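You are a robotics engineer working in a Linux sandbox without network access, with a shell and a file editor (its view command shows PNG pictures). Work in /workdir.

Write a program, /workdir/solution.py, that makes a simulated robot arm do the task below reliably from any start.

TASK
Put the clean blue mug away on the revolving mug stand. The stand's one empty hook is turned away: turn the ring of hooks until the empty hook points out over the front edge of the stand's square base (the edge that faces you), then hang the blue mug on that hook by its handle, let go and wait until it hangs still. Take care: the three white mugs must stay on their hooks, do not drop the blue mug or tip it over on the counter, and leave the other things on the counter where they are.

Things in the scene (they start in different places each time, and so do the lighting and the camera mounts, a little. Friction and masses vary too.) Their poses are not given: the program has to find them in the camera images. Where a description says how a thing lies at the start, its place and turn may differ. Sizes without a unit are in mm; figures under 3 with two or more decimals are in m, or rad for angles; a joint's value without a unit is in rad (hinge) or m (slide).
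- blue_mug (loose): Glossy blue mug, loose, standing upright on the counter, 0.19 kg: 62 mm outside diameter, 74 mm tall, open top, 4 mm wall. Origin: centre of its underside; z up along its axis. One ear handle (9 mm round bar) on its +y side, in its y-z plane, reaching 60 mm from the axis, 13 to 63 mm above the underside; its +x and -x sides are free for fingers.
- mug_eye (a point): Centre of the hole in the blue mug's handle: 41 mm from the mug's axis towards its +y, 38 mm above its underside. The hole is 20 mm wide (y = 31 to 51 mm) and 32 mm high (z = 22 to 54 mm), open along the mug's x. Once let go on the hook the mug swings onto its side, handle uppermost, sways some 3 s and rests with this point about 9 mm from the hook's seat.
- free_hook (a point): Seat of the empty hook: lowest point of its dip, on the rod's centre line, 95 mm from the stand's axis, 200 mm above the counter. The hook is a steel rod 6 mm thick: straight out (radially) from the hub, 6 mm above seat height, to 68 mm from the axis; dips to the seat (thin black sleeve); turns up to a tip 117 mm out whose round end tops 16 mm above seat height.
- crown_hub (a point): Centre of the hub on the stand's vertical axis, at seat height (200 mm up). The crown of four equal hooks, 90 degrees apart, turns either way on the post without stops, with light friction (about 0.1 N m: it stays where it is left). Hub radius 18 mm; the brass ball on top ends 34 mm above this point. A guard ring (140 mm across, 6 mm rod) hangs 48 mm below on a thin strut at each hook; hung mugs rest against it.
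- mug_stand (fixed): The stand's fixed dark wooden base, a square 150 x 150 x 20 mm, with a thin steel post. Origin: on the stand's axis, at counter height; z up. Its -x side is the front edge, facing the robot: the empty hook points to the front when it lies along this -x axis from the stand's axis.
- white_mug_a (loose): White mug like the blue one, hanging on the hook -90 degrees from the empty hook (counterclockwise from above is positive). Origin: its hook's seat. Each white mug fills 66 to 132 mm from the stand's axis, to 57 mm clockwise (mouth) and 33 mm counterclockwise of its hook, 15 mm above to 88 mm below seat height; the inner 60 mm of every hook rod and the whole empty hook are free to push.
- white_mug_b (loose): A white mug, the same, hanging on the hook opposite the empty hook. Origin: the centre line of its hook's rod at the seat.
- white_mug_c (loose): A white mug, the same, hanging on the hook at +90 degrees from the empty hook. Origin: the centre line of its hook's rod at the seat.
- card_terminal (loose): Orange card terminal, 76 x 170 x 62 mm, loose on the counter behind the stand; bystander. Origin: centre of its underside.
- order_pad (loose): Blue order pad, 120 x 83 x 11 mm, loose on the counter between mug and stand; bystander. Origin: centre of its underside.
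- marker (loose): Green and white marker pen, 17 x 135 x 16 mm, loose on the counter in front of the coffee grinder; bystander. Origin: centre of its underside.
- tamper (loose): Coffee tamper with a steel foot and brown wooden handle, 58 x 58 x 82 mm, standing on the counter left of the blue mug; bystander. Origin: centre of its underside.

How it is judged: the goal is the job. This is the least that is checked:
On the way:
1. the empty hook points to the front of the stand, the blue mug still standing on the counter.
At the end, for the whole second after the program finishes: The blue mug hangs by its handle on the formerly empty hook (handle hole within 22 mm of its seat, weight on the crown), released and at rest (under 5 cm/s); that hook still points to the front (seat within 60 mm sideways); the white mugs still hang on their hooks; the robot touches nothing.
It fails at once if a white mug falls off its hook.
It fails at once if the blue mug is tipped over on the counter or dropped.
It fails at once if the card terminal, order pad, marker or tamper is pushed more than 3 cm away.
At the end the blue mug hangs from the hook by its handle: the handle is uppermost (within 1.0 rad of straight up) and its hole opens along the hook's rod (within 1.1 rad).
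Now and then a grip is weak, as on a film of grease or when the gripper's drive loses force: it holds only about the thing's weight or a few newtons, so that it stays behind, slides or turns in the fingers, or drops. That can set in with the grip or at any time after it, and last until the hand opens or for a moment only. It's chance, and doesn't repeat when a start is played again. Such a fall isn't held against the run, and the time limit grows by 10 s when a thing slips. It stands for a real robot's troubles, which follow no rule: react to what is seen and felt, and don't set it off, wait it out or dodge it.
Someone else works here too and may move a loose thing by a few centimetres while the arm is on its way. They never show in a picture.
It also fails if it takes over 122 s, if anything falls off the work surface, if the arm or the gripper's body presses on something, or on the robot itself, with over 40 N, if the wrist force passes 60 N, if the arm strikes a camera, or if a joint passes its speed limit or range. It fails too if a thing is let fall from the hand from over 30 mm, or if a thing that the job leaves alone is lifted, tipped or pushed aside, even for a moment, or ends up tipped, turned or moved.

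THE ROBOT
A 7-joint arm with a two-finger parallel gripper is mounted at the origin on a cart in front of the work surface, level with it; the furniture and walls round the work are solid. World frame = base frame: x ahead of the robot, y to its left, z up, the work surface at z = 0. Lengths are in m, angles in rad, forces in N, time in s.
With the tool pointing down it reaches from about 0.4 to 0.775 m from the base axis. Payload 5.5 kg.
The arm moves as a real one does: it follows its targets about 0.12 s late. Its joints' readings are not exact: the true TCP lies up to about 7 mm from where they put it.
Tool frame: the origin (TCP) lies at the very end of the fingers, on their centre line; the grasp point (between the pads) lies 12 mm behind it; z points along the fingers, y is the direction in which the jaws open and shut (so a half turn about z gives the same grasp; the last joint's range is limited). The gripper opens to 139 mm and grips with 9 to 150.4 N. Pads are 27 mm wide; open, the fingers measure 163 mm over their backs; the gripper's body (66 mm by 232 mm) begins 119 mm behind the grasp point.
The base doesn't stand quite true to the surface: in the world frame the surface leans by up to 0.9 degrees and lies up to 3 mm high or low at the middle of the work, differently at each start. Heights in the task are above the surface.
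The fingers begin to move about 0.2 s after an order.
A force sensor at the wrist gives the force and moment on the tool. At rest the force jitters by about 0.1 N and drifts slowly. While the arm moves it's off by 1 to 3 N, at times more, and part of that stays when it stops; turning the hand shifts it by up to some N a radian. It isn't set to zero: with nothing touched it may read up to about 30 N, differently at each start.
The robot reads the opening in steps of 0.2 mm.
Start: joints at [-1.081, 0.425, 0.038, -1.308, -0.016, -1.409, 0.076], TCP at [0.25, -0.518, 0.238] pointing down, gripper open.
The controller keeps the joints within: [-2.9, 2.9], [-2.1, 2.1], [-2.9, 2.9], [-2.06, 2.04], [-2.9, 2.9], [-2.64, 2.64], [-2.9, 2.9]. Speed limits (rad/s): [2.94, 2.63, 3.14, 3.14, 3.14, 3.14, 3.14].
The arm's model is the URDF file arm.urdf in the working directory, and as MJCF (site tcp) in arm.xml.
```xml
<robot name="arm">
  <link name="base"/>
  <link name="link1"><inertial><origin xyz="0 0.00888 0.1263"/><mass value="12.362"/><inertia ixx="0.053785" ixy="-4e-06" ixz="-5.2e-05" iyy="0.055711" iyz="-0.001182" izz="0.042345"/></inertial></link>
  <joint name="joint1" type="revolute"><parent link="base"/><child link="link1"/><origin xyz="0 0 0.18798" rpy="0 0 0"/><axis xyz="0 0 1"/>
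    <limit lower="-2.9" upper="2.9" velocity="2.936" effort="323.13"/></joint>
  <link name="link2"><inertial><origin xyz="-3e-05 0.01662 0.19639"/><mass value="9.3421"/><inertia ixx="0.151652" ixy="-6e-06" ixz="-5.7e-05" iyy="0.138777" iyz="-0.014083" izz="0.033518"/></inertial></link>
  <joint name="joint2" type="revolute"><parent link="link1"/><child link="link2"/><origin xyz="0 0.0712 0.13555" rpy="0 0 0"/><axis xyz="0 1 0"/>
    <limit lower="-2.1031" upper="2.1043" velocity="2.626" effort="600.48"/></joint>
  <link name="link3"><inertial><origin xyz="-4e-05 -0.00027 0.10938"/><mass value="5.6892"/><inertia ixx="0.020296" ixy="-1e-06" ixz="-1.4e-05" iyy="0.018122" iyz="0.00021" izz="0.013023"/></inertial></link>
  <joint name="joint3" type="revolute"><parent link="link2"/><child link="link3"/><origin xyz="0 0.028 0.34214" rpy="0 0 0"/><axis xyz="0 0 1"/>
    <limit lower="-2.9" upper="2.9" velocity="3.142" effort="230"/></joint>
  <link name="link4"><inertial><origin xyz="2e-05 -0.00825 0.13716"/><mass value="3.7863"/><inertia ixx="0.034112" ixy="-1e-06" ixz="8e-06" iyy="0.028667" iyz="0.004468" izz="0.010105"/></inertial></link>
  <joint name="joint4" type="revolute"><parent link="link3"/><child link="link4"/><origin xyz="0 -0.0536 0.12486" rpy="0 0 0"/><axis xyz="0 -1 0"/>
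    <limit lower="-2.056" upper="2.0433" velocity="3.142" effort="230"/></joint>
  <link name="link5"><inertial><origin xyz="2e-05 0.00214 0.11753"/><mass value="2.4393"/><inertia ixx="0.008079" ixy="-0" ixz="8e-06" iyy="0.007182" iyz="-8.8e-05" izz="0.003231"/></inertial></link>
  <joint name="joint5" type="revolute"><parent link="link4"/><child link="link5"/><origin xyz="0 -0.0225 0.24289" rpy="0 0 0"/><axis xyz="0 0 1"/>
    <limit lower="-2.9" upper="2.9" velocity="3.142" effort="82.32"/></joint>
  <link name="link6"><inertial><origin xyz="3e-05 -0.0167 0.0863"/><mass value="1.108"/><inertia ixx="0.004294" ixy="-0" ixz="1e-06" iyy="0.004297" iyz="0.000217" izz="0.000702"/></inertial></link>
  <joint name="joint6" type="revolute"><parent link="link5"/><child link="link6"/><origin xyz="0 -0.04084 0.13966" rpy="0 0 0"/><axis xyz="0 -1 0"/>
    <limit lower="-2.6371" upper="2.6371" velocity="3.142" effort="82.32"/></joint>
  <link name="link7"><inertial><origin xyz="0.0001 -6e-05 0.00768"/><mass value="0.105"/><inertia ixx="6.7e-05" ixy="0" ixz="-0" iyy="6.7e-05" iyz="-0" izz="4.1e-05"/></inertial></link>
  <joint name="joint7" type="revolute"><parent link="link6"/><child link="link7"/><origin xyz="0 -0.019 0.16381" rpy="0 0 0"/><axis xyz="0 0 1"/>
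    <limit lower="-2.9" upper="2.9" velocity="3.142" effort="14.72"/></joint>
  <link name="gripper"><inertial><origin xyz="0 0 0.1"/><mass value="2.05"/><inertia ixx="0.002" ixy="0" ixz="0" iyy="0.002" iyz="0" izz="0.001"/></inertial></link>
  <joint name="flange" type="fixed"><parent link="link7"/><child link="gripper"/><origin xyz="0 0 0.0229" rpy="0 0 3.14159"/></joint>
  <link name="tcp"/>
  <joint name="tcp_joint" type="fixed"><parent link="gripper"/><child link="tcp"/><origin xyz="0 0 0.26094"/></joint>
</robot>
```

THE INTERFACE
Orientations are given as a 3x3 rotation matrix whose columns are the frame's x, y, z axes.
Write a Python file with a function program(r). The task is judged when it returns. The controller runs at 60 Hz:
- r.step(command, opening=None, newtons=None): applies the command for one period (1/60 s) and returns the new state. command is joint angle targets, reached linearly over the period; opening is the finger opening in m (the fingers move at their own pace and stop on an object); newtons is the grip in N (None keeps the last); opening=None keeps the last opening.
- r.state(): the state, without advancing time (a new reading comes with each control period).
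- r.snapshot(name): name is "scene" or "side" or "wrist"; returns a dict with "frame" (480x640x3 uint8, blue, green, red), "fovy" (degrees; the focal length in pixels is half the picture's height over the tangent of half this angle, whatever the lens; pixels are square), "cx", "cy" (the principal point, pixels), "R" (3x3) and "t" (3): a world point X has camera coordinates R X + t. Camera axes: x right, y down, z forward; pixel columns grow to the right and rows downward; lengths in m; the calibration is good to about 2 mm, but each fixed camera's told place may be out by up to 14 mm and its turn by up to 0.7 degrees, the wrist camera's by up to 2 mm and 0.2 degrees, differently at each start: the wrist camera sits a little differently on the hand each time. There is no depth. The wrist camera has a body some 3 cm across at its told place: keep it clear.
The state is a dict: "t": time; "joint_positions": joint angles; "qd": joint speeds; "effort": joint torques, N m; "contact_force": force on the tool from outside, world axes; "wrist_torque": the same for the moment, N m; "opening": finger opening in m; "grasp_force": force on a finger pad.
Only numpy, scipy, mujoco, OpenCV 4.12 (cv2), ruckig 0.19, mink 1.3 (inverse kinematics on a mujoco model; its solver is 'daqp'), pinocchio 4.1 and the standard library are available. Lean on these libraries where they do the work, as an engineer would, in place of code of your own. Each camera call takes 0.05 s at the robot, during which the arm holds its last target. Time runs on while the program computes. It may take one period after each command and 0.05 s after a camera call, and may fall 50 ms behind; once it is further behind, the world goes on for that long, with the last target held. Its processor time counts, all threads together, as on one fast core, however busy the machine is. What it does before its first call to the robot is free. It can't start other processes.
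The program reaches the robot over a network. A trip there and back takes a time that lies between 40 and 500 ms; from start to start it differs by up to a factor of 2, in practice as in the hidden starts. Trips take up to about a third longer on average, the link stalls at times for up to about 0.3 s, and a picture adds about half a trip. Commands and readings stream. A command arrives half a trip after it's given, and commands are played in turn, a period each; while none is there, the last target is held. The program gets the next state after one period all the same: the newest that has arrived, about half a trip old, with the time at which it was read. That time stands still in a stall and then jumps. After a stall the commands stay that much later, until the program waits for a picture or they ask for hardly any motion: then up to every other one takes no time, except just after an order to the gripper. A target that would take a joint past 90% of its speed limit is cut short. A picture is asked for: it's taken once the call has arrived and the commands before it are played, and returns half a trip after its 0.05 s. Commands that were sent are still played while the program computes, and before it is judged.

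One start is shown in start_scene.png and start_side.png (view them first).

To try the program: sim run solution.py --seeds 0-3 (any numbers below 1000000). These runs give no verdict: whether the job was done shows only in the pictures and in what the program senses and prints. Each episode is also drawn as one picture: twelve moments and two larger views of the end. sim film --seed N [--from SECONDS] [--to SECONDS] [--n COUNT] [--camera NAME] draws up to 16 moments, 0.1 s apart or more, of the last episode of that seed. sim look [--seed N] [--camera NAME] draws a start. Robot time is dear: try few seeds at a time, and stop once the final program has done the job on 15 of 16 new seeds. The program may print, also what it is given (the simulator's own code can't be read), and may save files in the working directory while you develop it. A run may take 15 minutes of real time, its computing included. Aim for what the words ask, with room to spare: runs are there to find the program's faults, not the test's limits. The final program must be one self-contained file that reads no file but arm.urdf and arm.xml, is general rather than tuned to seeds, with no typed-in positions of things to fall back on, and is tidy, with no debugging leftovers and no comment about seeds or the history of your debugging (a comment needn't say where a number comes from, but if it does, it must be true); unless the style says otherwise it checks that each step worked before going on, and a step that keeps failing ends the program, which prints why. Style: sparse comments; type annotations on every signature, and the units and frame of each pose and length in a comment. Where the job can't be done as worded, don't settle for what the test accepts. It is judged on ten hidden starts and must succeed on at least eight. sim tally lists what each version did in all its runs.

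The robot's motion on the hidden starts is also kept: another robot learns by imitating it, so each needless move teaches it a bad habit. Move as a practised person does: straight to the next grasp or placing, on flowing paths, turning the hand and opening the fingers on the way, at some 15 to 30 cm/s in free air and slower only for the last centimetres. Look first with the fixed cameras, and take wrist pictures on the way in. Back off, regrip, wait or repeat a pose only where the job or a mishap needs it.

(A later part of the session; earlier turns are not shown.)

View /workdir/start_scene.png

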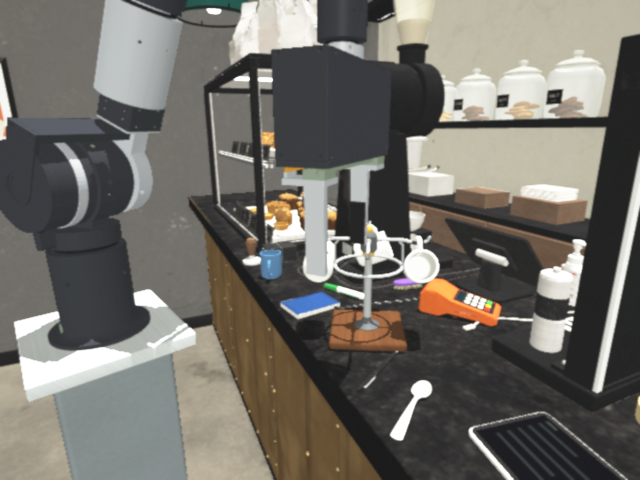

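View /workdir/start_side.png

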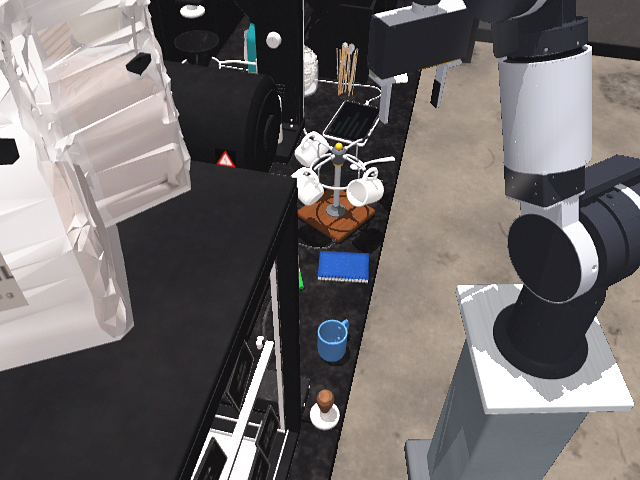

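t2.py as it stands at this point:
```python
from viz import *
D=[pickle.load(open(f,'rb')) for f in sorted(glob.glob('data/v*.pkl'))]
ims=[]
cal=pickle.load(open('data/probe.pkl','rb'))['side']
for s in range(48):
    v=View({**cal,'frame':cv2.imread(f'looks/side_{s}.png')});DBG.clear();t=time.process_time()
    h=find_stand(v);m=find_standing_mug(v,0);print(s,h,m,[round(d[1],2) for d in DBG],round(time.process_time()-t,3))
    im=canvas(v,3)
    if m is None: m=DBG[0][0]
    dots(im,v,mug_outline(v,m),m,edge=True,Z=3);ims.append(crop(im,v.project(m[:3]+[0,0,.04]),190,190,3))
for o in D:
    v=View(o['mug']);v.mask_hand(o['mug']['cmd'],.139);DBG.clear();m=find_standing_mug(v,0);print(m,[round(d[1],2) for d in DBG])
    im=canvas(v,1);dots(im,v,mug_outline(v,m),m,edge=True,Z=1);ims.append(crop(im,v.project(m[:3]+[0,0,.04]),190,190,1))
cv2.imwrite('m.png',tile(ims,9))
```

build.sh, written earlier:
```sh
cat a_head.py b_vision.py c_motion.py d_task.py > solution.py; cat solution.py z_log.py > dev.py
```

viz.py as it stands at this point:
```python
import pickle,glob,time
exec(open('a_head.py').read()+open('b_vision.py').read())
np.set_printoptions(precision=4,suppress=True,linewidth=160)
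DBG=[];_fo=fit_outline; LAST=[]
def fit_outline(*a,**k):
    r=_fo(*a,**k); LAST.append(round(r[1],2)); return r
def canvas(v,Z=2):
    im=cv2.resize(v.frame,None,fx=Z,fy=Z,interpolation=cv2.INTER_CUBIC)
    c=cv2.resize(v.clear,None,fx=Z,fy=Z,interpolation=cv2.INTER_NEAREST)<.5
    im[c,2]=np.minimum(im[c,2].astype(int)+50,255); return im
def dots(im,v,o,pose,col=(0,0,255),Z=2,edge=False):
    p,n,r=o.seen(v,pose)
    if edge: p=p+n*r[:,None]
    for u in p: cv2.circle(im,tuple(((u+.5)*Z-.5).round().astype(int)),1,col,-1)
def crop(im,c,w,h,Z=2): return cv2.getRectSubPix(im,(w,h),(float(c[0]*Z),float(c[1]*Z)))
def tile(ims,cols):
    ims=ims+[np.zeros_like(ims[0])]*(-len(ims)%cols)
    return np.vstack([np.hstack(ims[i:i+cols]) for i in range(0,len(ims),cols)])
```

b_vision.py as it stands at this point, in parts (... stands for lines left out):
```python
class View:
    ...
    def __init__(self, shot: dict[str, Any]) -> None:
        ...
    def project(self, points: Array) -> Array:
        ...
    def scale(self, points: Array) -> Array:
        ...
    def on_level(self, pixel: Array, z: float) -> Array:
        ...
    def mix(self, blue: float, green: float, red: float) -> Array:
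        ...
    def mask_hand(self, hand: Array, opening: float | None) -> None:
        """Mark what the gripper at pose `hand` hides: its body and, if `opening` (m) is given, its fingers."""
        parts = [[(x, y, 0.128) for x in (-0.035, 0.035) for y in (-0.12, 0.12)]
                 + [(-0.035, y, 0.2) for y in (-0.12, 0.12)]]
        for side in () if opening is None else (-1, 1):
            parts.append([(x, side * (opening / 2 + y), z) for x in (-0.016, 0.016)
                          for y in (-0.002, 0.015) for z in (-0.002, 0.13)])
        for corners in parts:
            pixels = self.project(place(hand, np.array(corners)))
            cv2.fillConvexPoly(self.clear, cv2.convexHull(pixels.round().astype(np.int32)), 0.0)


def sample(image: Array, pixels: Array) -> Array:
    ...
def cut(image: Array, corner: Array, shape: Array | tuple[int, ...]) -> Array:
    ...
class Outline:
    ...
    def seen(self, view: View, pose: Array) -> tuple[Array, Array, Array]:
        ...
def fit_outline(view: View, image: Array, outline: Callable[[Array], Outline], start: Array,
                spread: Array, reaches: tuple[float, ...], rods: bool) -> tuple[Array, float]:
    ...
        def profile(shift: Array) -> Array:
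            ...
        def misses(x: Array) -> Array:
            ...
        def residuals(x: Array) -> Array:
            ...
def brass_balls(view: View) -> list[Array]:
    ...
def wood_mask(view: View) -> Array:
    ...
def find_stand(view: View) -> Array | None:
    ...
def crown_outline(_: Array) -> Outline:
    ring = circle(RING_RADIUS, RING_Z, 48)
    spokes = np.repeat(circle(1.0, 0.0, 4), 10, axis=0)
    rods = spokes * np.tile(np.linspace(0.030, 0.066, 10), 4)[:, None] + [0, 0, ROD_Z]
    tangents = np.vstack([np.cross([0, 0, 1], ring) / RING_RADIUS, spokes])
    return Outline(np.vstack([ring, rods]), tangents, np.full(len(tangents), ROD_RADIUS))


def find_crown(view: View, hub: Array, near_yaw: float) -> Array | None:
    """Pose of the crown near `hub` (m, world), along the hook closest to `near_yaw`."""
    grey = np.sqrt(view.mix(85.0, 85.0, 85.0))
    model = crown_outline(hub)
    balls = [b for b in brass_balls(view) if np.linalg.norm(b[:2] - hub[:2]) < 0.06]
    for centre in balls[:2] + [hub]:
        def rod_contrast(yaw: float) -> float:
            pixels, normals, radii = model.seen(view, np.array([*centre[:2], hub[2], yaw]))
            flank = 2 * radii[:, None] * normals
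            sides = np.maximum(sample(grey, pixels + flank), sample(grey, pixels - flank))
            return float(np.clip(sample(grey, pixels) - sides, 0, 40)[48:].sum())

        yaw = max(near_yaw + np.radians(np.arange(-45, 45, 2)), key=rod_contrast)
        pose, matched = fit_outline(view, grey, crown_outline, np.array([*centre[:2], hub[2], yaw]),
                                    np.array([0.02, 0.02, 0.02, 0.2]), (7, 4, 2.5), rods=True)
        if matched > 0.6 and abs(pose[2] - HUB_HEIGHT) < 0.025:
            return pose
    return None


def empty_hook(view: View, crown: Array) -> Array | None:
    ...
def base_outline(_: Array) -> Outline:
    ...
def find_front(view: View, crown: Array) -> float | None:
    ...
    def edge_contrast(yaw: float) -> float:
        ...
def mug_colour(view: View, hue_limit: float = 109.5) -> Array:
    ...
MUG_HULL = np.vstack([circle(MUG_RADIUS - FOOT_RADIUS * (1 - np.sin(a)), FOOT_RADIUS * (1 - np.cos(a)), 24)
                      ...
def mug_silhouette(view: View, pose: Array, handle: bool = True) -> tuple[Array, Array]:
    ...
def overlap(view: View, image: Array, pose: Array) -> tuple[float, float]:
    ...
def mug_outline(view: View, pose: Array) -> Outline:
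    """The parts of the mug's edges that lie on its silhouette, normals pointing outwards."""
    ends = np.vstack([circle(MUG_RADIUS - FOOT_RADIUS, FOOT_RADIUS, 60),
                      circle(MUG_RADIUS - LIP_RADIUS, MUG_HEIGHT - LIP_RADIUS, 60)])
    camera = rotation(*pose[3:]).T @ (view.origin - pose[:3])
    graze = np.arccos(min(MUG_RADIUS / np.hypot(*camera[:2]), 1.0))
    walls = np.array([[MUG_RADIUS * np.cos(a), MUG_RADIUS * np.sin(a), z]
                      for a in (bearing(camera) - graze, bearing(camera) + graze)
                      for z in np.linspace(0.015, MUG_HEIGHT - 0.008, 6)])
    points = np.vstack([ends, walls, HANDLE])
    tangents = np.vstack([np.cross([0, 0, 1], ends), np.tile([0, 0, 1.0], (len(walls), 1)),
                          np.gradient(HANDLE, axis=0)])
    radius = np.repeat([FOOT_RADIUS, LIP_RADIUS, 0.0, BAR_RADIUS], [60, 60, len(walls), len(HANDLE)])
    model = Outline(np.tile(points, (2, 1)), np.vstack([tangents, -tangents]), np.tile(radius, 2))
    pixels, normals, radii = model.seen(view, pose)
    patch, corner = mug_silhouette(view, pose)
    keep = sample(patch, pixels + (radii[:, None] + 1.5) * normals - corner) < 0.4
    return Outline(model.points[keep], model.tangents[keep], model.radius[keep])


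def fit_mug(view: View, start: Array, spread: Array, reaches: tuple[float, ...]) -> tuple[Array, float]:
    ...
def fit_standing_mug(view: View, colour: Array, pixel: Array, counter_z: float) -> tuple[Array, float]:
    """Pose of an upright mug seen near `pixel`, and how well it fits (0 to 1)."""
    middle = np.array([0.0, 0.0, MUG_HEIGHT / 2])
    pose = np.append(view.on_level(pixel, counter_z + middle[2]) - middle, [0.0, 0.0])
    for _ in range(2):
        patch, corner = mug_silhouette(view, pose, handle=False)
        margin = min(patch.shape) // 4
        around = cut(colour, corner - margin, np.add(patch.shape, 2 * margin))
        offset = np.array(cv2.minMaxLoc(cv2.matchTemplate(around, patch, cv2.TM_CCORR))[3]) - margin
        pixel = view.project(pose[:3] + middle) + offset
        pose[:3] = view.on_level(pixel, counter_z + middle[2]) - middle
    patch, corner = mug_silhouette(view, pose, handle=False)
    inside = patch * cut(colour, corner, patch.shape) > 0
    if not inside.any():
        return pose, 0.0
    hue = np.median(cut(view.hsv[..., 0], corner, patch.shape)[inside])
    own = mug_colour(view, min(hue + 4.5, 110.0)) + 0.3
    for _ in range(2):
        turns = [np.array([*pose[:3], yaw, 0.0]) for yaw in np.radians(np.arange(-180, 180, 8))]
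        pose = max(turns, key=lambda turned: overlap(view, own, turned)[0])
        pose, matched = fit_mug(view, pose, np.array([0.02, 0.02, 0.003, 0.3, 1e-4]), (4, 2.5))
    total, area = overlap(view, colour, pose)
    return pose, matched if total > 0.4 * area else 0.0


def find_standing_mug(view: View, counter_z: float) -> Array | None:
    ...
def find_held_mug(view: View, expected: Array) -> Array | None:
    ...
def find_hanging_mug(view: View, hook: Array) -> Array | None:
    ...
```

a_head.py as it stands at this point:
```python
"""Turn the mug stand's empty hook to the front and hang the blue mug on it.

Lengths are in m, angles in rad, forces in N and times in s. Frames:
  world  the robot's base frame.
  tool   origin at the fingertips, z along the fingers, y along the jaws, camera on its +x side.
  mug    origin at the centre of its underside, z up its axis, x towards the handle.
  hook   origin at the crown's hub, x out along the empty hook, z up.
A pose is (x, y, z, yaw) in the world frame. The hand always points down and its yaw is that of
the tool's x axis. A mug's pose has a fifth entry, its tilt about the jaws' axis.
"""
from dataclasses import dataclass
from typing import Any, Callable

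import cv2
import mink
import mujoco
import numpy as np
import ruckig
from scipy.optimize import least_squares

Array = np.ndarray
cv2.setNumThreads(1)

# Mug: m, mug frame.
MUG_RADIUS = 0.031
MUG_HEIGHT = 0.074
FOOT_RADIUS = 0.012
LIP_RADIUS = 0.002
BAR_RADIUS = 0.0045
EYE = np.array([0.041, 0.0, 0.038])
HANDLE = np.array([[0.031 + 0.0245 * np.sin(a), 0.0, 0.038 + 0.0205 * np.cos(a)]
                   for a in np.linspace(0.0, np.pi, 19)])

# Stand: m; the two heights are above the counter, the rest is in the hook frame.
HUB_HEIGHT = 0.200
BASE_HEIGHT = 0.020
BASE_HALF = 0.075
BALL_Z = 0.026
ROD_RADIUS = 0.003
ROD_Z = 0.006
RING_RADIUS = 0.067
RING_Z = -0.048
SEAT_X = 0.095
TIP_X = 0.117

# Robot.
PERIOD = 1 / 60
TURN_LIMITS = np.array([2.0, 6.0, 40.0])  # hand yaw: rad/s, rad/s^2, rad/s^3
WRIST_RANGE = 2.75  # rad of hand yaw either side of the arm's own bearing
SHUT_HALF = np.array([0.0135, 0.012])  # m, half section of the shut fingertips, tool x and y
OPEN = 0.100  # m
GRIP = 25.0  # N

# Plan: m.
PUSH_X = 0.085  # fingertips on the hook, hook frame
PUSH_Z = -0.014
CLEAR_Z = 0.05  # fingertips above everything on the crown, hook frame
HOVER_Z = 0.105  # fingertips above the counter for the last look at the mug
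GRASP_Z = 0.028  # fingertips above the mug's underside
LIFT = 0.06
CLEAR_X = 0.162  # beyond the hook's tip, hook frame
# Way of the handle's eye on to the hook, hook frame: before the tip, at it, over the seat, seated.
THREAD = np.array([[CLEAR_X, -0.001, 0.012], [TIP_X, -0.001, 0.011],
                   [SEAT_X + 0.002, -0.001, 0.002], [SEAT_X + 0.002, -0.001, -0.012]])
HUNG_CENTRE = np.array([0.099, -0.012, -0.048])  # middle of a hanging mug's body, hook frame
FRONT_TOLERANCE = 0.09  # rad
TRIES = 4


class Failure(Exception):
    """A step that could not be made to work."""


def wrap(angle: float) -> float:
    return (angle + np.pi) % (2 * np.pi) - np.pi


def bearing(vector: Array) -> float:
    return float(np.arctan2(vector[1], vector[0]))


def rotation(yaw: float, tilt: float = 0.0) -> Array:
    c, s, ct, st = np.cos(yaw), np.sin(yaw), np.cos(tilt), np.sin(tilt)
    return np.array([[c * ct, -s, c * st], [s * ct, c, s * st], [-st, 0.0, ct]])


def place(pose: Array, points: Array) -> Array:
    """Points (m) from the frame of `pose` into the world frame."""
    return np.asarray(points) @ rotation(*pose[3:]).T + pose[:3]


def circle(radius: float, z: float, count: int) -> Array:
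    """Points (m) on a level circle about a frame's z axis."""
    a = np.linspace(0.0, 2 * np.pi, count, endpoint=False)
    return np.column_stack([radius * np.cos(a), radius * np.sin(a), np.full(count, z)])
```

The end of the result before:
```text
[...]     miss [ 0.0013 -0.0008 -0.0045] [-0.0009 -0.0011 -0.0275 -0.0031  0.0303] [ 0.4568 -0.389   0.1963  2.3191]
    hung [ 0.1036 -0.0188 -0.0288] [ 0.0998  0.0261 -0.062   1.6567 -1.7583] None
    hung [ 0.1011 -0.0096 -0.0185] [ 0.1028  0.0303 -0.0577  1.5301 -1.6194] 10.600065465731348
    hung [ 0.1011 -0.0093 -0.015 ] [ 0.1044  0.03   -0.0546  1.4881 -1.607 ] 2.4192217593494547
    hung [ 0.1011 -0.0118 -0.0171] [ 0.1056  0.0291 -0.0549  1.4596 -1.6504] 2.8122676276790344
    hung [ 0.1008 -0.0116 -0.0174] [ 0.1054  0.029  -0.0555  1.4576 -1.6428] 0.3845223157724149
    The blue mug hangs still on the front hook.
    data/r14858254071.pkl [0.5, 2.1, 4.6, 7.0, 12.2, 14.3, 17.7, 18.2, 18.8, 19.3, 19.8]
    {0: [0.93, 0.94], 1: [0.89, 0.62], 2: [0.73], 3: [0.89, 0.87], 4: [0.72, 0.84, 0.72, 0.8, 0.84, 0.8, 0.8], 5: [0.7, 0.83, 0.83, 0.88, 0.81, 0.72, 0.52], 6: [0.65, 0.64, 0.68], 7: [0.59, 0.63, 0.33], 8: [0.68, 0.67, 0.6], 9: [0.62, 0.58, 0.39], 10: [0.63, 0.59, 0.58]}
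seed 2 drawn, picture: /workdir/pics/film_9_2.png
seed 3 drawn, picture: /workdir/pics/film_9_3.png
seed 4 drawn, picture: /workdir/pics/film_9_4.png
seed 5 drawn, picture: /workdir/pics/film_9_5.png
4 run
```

```bash
cd /workdir; cat > t3.py <<'E'
import sys,pickle,time
exec(open('solution.py').read())
from viz import canvas,dots,crop,tile
np.set_printoptions(precision=4,suppress=True,linewidth=160)
_fo=fit_outline; LAST=[]
def fit_outline(*a,**k):
    r=_fo(*a,**k); LAST.append(r); return r
def mk(p):
    v=View(p)
    if p['cam']=='wrist': v.mask_hand(p['cmd'],None if abs(p['opening']-.062)<.008 else p['opening'])
    return v
E
cat > t4.py <<'E'
from t3 import *
ims=[]
for f in sys.argv[1:]:
    V=pickle.load(open(f'data/{f}.pkl','rb'))['views']
    hub=find_stand(mk(V[0]));v=mk(V[1]);c=find_crown(v,hub,0);fr=find_front(v,c)
    for i in (2,4,5):
        v=mk(V[i]);im=canvas(v);find_crown(v,c[:3],fr);h,k=LAST[-1];print(i,h,k);dots(im,v,crown_outline(h),h)
        if i>2:
            m=find_held_mug(v,held_pose(V[i]['cmd'],np.array([0,0,-.028,0,0])));dots(im,v,mug_outline(v,m),m,(0,255,0),edge=True);print(relative(V[i]['cmd'],m))
        ims.append(im[80:680,440:1080] if i==2 else im[140:680,120:860])
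    ims[-3]=cv2.resize(ims[-3],(576,540))
cv2.imwrite('m.png',np.vstack([np.hstack(ims[i:i+3]) for i in range(0,len(ims),3)]))
E
python t4.py r14851936306 r14861442386 r14859268669
```

View /workdir/m.png

```text
2 [ 0.4217 -0.4232  0.1983  2.4252] 0.625
4 [ 0.4237 -0.4228  0.1978  2.4132] 0.6829268292682927
[-0.0015 -0.0008 -0.0263 -0.0076  0.0665]
5 [ 0.4236 -0.4224  0.1949  2.4184] 0.5595238095238095
[-0.0007 -0.0007 -0.0236  0.0008  0.0507]
2 [ 0.4482 -0.4373  0.1976  2.2805] 0.7159090909090909
4 [ 0.4516 -0.4344  0.1978  2.2864] 0.6666666666666666
[-0.0022 -0.0011 -0.0348 -0.0042  0.0435]
5 [ 0.4518 -0.434   0.1974  2.2763] 0.6071428571428571
[-0.0028 -0.0011 -0.033  -0.005   0.0431]
2 [ 0.4654 -0.4051  0.2035  2.2899] 0.8409090909090909
4 [ 0.4667 -0.4042  0.2042  2.2763] 0.7654320987654321
[-0.0009 -0.0008 -0.0252  0.018   0.0286]
5 [ 0.466  -0.4038  0.2034  2.2758] 0.7590361445783133
[-0.0013 -0.001  -0.0283  0.0024  0.0384]
```

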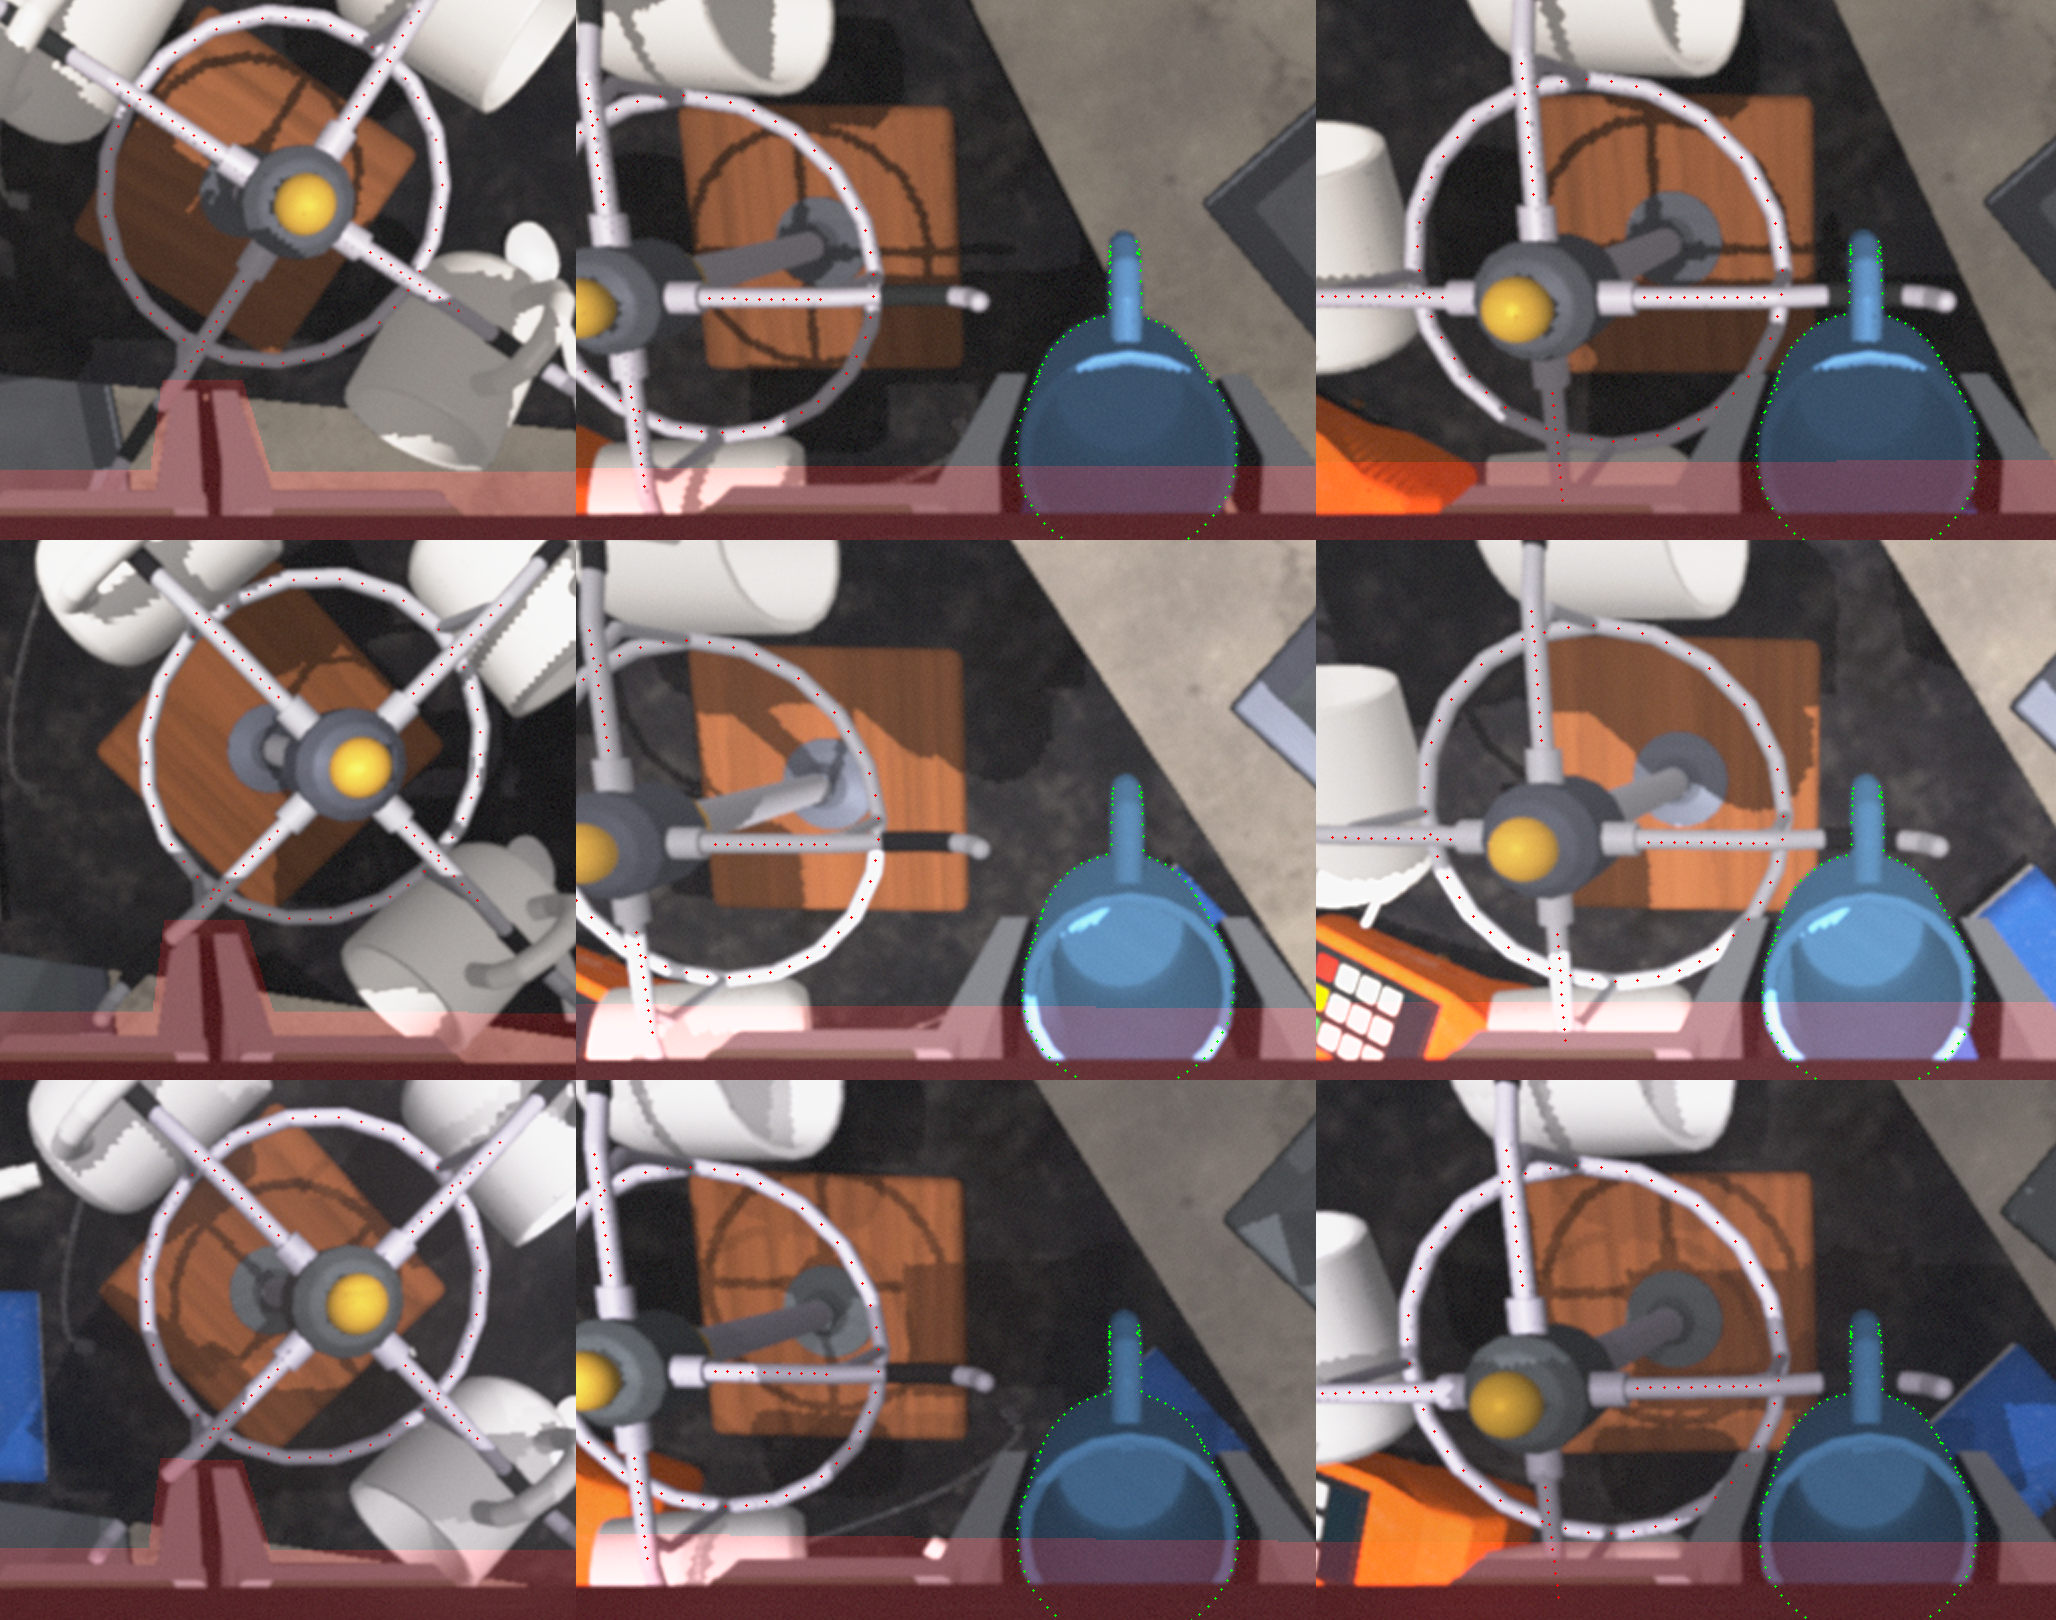

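```bash
cd /workdir; python - <<'E'
s=open('b_vision.py').read()
s=s.replace("grey = np.sqrt(view.mix(85.0, 85.0, 85.0))","grey = 80 * np.log(view.mix(1.0, 0.0, 0.0) + 15)  # steel stands out from wood in blue, also in shadow")
s=s.replace("np.linspace(0.030, 0.066, 10)","np.linspace(0.034, 0.068, 10)")
s=s.replace("matched > 0.6 and abs","matched > 0.5 and abs")
s=s.replace('''        parts = [[(x, y, 0.128) for x in (-0.035, 0.035) for y in (-0.12, 0.12)]
                 + [(-0.035, y, 0.2) for y in (-0.12, 0.12)]]''','''        parts = [[(x, y, z) for x, z in ((0.029, 0.13), (-0.033, 0.2)) for y in (-0.12, 0.12)]]''')
s=s.replace('''    points = np.vstack([ends, walls, HANDLE])
    tangents = np.vstack([np.cross([0, 0, 1], ends), np.tile([0, 0, 1.0], (len(walls), 1)),
                          np.gradient(HANDLE, axis=0)])
    radius = np.repeat([FOOT_RADIUS, LIP_RADIUS, 0.0, BAR_RADIUS], [60, 60, len(walls), len(HANDLE)])
''','''    # Seen edge-on, the handle ends in a round cap about its outermost point.
    sight = HANDLE - camera
    cap = np.tile(HANDLE[np.argmax(sight[:, 0] / np.abs(sight[:, 2]))], (9, 1))
    across = np.array([[np.sin(a), np.cos(a), 0.0] for a in np.linspace(-0.7, 0.7, len(cap))])
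    points = np.vstack([ends, walls, HANDLE, cap])
    tangents = np.vstack([np.cross([0, 0, 1], ends), np.tile([0, 0, 1.0], (len(walls), 1)),
                          np.gradient(HANDLE, axis=0), across])
    radius = np.repeat([FOOT_RADIUS, LIP_RADIUS, 0.0, BAR_RADIUS],
                       [60, 60, len(walls), len(HANDLE) + len(cap)])
''')
s=s.replace("np.array([0.02, 0.02, 0.003, 0.3, 1e-4])","np.array([0.02, 0.02, 0.005, 0.3, 1e-4])")
open('b_vision.py','w').write(s)
E
sh build.sh
cat > t5.py <<'E'
from t3 import *
import glob
for f in sorted(glob.glob('data/r*.pkl')) if len(sys.argv)<2 else [f'data/{a}.pkl' for a in sys.argv[1:]]:
    L=pickle.load(open(f,'rb'));V=L['views']
    hub=find_stand(mk(V[0]));v=mk(V[1]);c=find_crown(v,hub,0);k=[LAST[-1][1]];fr=find_front(v,c);z=[c[2]]
    for i in (2,4,5):
        h=find_crown(mk(V[i]),c[:3],fr);k.append(LAST[-1][1]);z.append(h[2])
    ms=find_standing_mug(mk(V[3]),z[1]-.2)
    low=min(V[3]['n']+200,V[4]['n'])
    print(f,np.round(k,2),np.array(z),'stand',ms, round(LAST[-1][1],2))
    for i in (4,5):
        LAST.clear();m=find_held_mug(mk(V[i]),held_pose(V[i]['cmd'],np.array([0,0,-.028,0,0])));g=relative(V[i]['cmd'],m)
        print('   ',g,'eye',place(g,EYE),np.round([l[1] for l in LAST],2),'F',L['steps'][V[i]['n']][2]['contact_force'] if V[i]['n']<len(L['steps']) else '')
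E
python t5.py; python t2.py >/dev/null 2>&1
```

```text
data/r14684394364.pkl [0.85 0.82 0.79 0.72] [0.2006 0.2021 0.2036 0.2023] stand [0.4678 0.049  0.0025 2.0264 0.    ] 0.97
    [-0.0016  0.0013 -0.0272 -0.0008  0.0389] eye [0.0408 0.0013 0.0092] [0.92] F [-4.3295 -4.6474 -3.7367]
    [-0.0011  0.0008 -0.0275 -0.0035  0.0321] eye [0.0411 0.0007 0.0092] [0.81 0.81 0.79 0.77 0.62 0.83] F [-4.4801 -4.9899 -4.0679]
data/r14851936306.pkl [0.72 0.65 0.57 0.55] [0.1954 0.1967 0.1975 0.1956] stand [ 0.4342  0.0371 -0.0036 -2.1074  0.    ] 0.9
    [-0.0012 -0.0007 -0.0248 -0.0094  0.0682] eye [ 0.0423 -0.0011  0.0103] [0.81 0.81 0.84 0.85 0.7  0.64] F [ 2.7405 -1.6941 -2.1633]
    [-0.0004 -0.0007 -0.0229  0.0008  0.0497] eye [ 0.0424 -0.0006  0.013 ] [0.86 0.86 0.8  0.82 0.85 0.66] F [ 2.5069 -1.8636 -2.0166]
data/r14858254071.pkl [0.9  0.75 0.69 0.66] [0.1949 0.1968 0.197  0.1962] stand [ 0.456  -0.0605  0.0005  1.8    -0.    ] 0.83
    [ 0.0006 -0.0016 -0.0287  0.0048  0.0045] eye [ 0.0418 -0.0014  0.0091] [0.74 0.71 0.76 0.74 0.73 0.62] F [ 4.6171 -6.1888 -3.2186]
    [-0.0006 -0.0012 -0.0274 -0.0034  0.0259] eye [ 0.0414 -0.0013  0.0095] [0.77 0.77 0.77 0.79 0.54 0.67] F [ 4.6242 -6.5374 -2.9934]
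data/r14859268669.pkl [0.91 0.81 0.75 0.71] [0.2022 0.2034 0.2047 0.2037] stand [ 0.4526 -0.0689 -0.0004  1.7475  0.    ] 0.86
    [-0.0004 -0.0007 -0.0248  0.0169  0.0316] eye [0.0417 0.0001 0.0119] [0.88] F [-4.8693  4.3107 -3.9569]
    [-0.0011 -0.0006 -0.0259 -0.0016  0.0488] eye [ 0.0417 -0.0007  0.01  ] [0.76 0.76 0.8  0.8  0.87 0.56] F [-4.9332  4.3801 -3.8441]
data/r14861442386.pkl [0.86 0.7  0.64 0.64] [0.1961 0.1973 0.1977 0.197 ] stand [ 0.4557 -0.1079  0.0051 -1.2648  0.    ] 0.88
    [-0.0017 -0.0012 -0.0323 -0.0018  0.0404] eye [ 0.0408 -0.0013  0.004 ] [0.85] F [-2.1118 -2.771  -8.5482]
    [-0.0024 -0.0011 -0.0314 -0.0034  0.0427] eye [ 0.0402 -0.0013  0.0048] [0.9] F [-2.218  -2.7014 -8.5514]
```

```bash
cd /workdir; cat > t6.py <<'E'
from t3 import *
import glob
R=[]
for f in sorted(glob.glob('data/r*.pkl')):
    V=pickle.load(open(f,'rb'))['views']
    hub=find_stand(mk(V[0]));v=mk(V[1]);c=find_crown(v,hub,0);fr=find_front(v,c)
    for i in (2,4,5):
        v=mk(V[i]);h=find_crown(v,c[:3],fr)
        ring=circle(RING_RADIUS,RING_Z,360);o=Outline(ring,np.cross([0,0,1],ring)/RING_RADIUS,np.full(360,.003))
        p,n,r=o.seen(v,h);g=80*np.log(v.mix(1,0,0)+15);st=np.arange(-8,8.01,.25)
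        if f.endswith('306.pkl') or f.endswith('364.pkl'): R.append(cv2.resize(sample(g,p[:,None]+st[None,:,None]*n[:,None]).T,(1440,130)))
R=np.vstack(R);cv2.imwrite('m.png',np.clip((R-270)*1.4,0,255))
E
python t6.py
```

View /workdir/m.png

```text
[ WARN:0@0.558] global loadsave.cpp:1063 imwrite_ Unsupported depth image for selected encoder is fallbacked to CV_8U.
```

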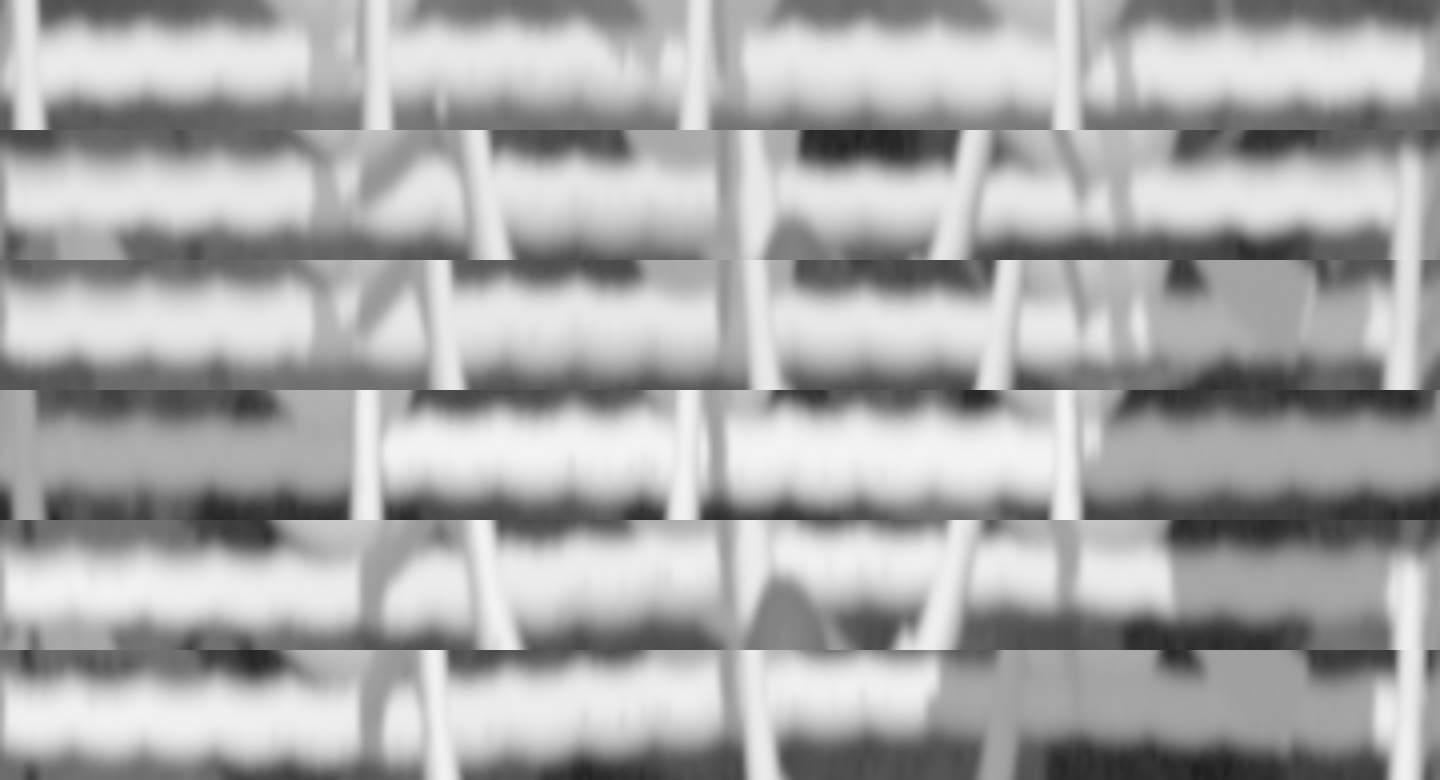

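```bash
cd /workdir; python - <<'E'
s=open('a_head.py').read()
a=s.index("def rotation");b=s.index("def place")
s=s[:a]+'''def rotation(yaw: float, tilt: float = 0.0, roll: float = 0.0) -> Array:
    """Turns about z, the new y and the new x."""
    c, s, ct, st, cr, sr = (f(a) for a in (yaw, tilt, roll) for f in (math.cos, math.sin))
    return np.array([[c * ct, c * st * sr - s * cr, c * st * cr + s * sr],
                     [s * ct, s * st * sr + c * cr, s * st * cr - c * sr],
                     [-st, ct * sr, ct * cr]])


'''+s[b:]
s=s.replace("from dataclasses","import math\nfrom dataclasses")
open('a_head.py','w').write(s)
s=open('b_vision.py').read()
s=s.replace("grey = 80 * np.log(view.mix(1.0, 0.0, 0.0) + 15)  # steel stands out from wood in blue, also in shadow","grey = np.sqrt(view.mix(255.0, 0.0, 0.0))  # steel stands out from the wood in blue")
s=s.replace('''        pose, matched = fit_outline(view, grey, crown_outline, np.array([*centre[:2], hub[2], yaw]),
                                    np.array([0.02, 0.02, 0.02, 0.2]), (7, 4, 2.5), rods=True)
        if matched > 0.5 and abs(pose[2] - HUB_HEIGHT) < 0.025:
            return pose
''','''        start = np.array([*centre[:2], hub[2], yaw, 0.0, 0.0])
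        spread = np.array([0.02, 0.02, 0.02, 0.2, 0.02, 0.02])
        pose, matched = fit_outline(view, grey, crown_outline, start, spread, (7, 4, 3), rods=True)
        if matched > 0.45 and abs(pose[2] - HUB_HEIGHT) < 0.025:
            return pose[:4]
''')
s=s.replace("circle(RING_RADIUS, RING_Z, 48)","circle(RING_RADIUS, RING_Z, 47)").replace("[48:]","[47:]")
s=s.replace("0.02, 0.02, 0.005, 0.3","0.02, 0.02, 0.004, 0.3")
open('b_vision.py','w').write(s)
E
sh build.sh; sed -i 's/k.append(LAST\[-1\]\[1\]);/k.append(LAST[-1][1]);print("      ",LAST[-1][0]);/' t5.py; python t5.py
```

```text
       [ 0.4455 -0.3779  0.2019  2.5327 -0.0022  0.0062]
       [ 0.4495 -0.3782  0.2033  2.5297 -0.0054  0.0063]
       [ 0.4491 -0.3778  0.2023  2.5313 -0.0034  0.0049]
data/r14684394364.pkl [0.86 0.86 0.82 0.81] [0.2007 0.2019 0.2033 0.2023] stand [0.4677 0.0491 0.0026 2.0261 0.    ] 0.96
    [-0.0016  0.0013 -0.0272 -0.0008  0.0389] eye [0.0408 0.0013 0.0092] [0.92] F [-4.3295 -4.6474 -3.7367]
    [-0.0011  0.0008 -0.0275 -0.0035  0.0321] eye [0.0411 0.0007 0.0092] [0.81 0.81 0.79 0.77 0.62 0.83] F [-4.4801 -4.9899 -4.0679]
       [ 0.4216 -0.4234  0.1967  2.4259  0.016  -0.0142]
       [ 0.4232 -0.4225  0.1987  2.4185  0.0128 -0.0124]
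       [ 0.423  -0.4216  0.1971  2.4239  0.0167 -0.0115]
data/r14851936306.pkl [0.77 0.84 0.84 0.64] [0.1955 0.1967 0.1987 0.1971] stand [ 0.4342  0.037  -0.0036 -2.1065  0.    ] 0.9
    [-0.0012 -0.0007 -0.0248 -0.0094  0.0682] eye [ 0.0423 -0.0011  0.0103] [0.81 0.81 0.84 0.85 0.7  0.64] F [ 2.7405 -1.6941 -2.1633]
    [-0.0004 -0.0007 -0.0229  0.0008  0.0497] eye [ 0.0424 -0.0006  0.013 ] [0.86 0.86 0.8  0.82 0.85 0.66] F [ 2.5069 -1.8636 -2.0166]
       [ 0.4584 -0.3911  0.1967  2.3204  0.0008 -0.0095]
       [ 0.4568 -0.39    0.1976  2.3119 -0.0065 -0.0121]
       [ 0.4566 -0.3891  0.1968  2.317  -0.0019 -0.0085]
data/r14858254071.pkl [0.9  0.8  0.83 0.69] [0.1947 0.1967 0.1976 0.1968] stand [ 0.456  -0.0606  0.      1.7985 -0.    ] 0.8
    [ 0.0006 -0.0016 -0.0287  0.0048  0.0045] eye [ 0.0418 -0.0014  0.0091] [0.74 0.71 0.76 0.74 0.73 0.62] F [ 4.6171 -6.1888 -3.2186]
    [-0.0006 -0.0012 -0.0274 -0.0034  0.0259] eye [ 0.0414 -0.0013  0.0095] [0.77 0.77 0.77 0.79 0.54 0.67] F [ 4.6242 -6.5374 -2.9934]
       [ 0.4654 -0.405   0.2035  2.2894  0.0039  0.0033]
       [ 0.4666 -0.4041  0.2045  2.2759 -0.0008  0.0044]
       [ 0.4662 -0.4034  0.2034  2.2796  0.0035  0.0062]
data/r14859268669.pkl [0.9  0.85 0.8  0.72] [0.2022 0.2035 0.2045 0.2034] stand [ 0.4525 -0.0687  0.0001  1.7461  0.    ] 0.85
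    [-0.0004 -0.0007 -0.0248  0.0169  0.0316] eye [0.0417 0.0001 0.0119] [0.88] F [-4.8693  4.3107 -3.9569]
    [-0.0011 -0.0006 -0.0259 -0.0016  0.0488] eye [ 0.0417 -0.0007  0.01  ] [0.76 0.76 0.8  0.8  0.87 0.56] F [-4.9332  4.3801 -3.8441]
       [ 0.4479 -0.4376  0.197   2.2826  0.0027 -0.0102]
       [ 0.4512 -0.4348  0.1984  2.2776 -0.0017 -0.0112]
       [ 0.4514 -0.4344  0.1971  2.2792 -0.0003 -0.0126]
data/r14861442386.pkl [0.91 0.79 0.72 0.7 ] [0.1962 0.197  0.1984 0.1971] stand [ 0.4556 -0.1079  0.0049 -1.2647  0.    ] 0.89
    [-0.0017 -0.0012 -0.0323 -0.0018  0.0404] eye [ 0.0408 -0.0013  0.004 ] [0.85] F [-2.1118 -2.771  -8.5482]
    [-0.0024 -0.0011 -0.0314 -0.0034  0.0427] eye [ 0.0402 -0.0013  0.0048] [0.9] F [-2.218  -2.7014 -8.5514]
```

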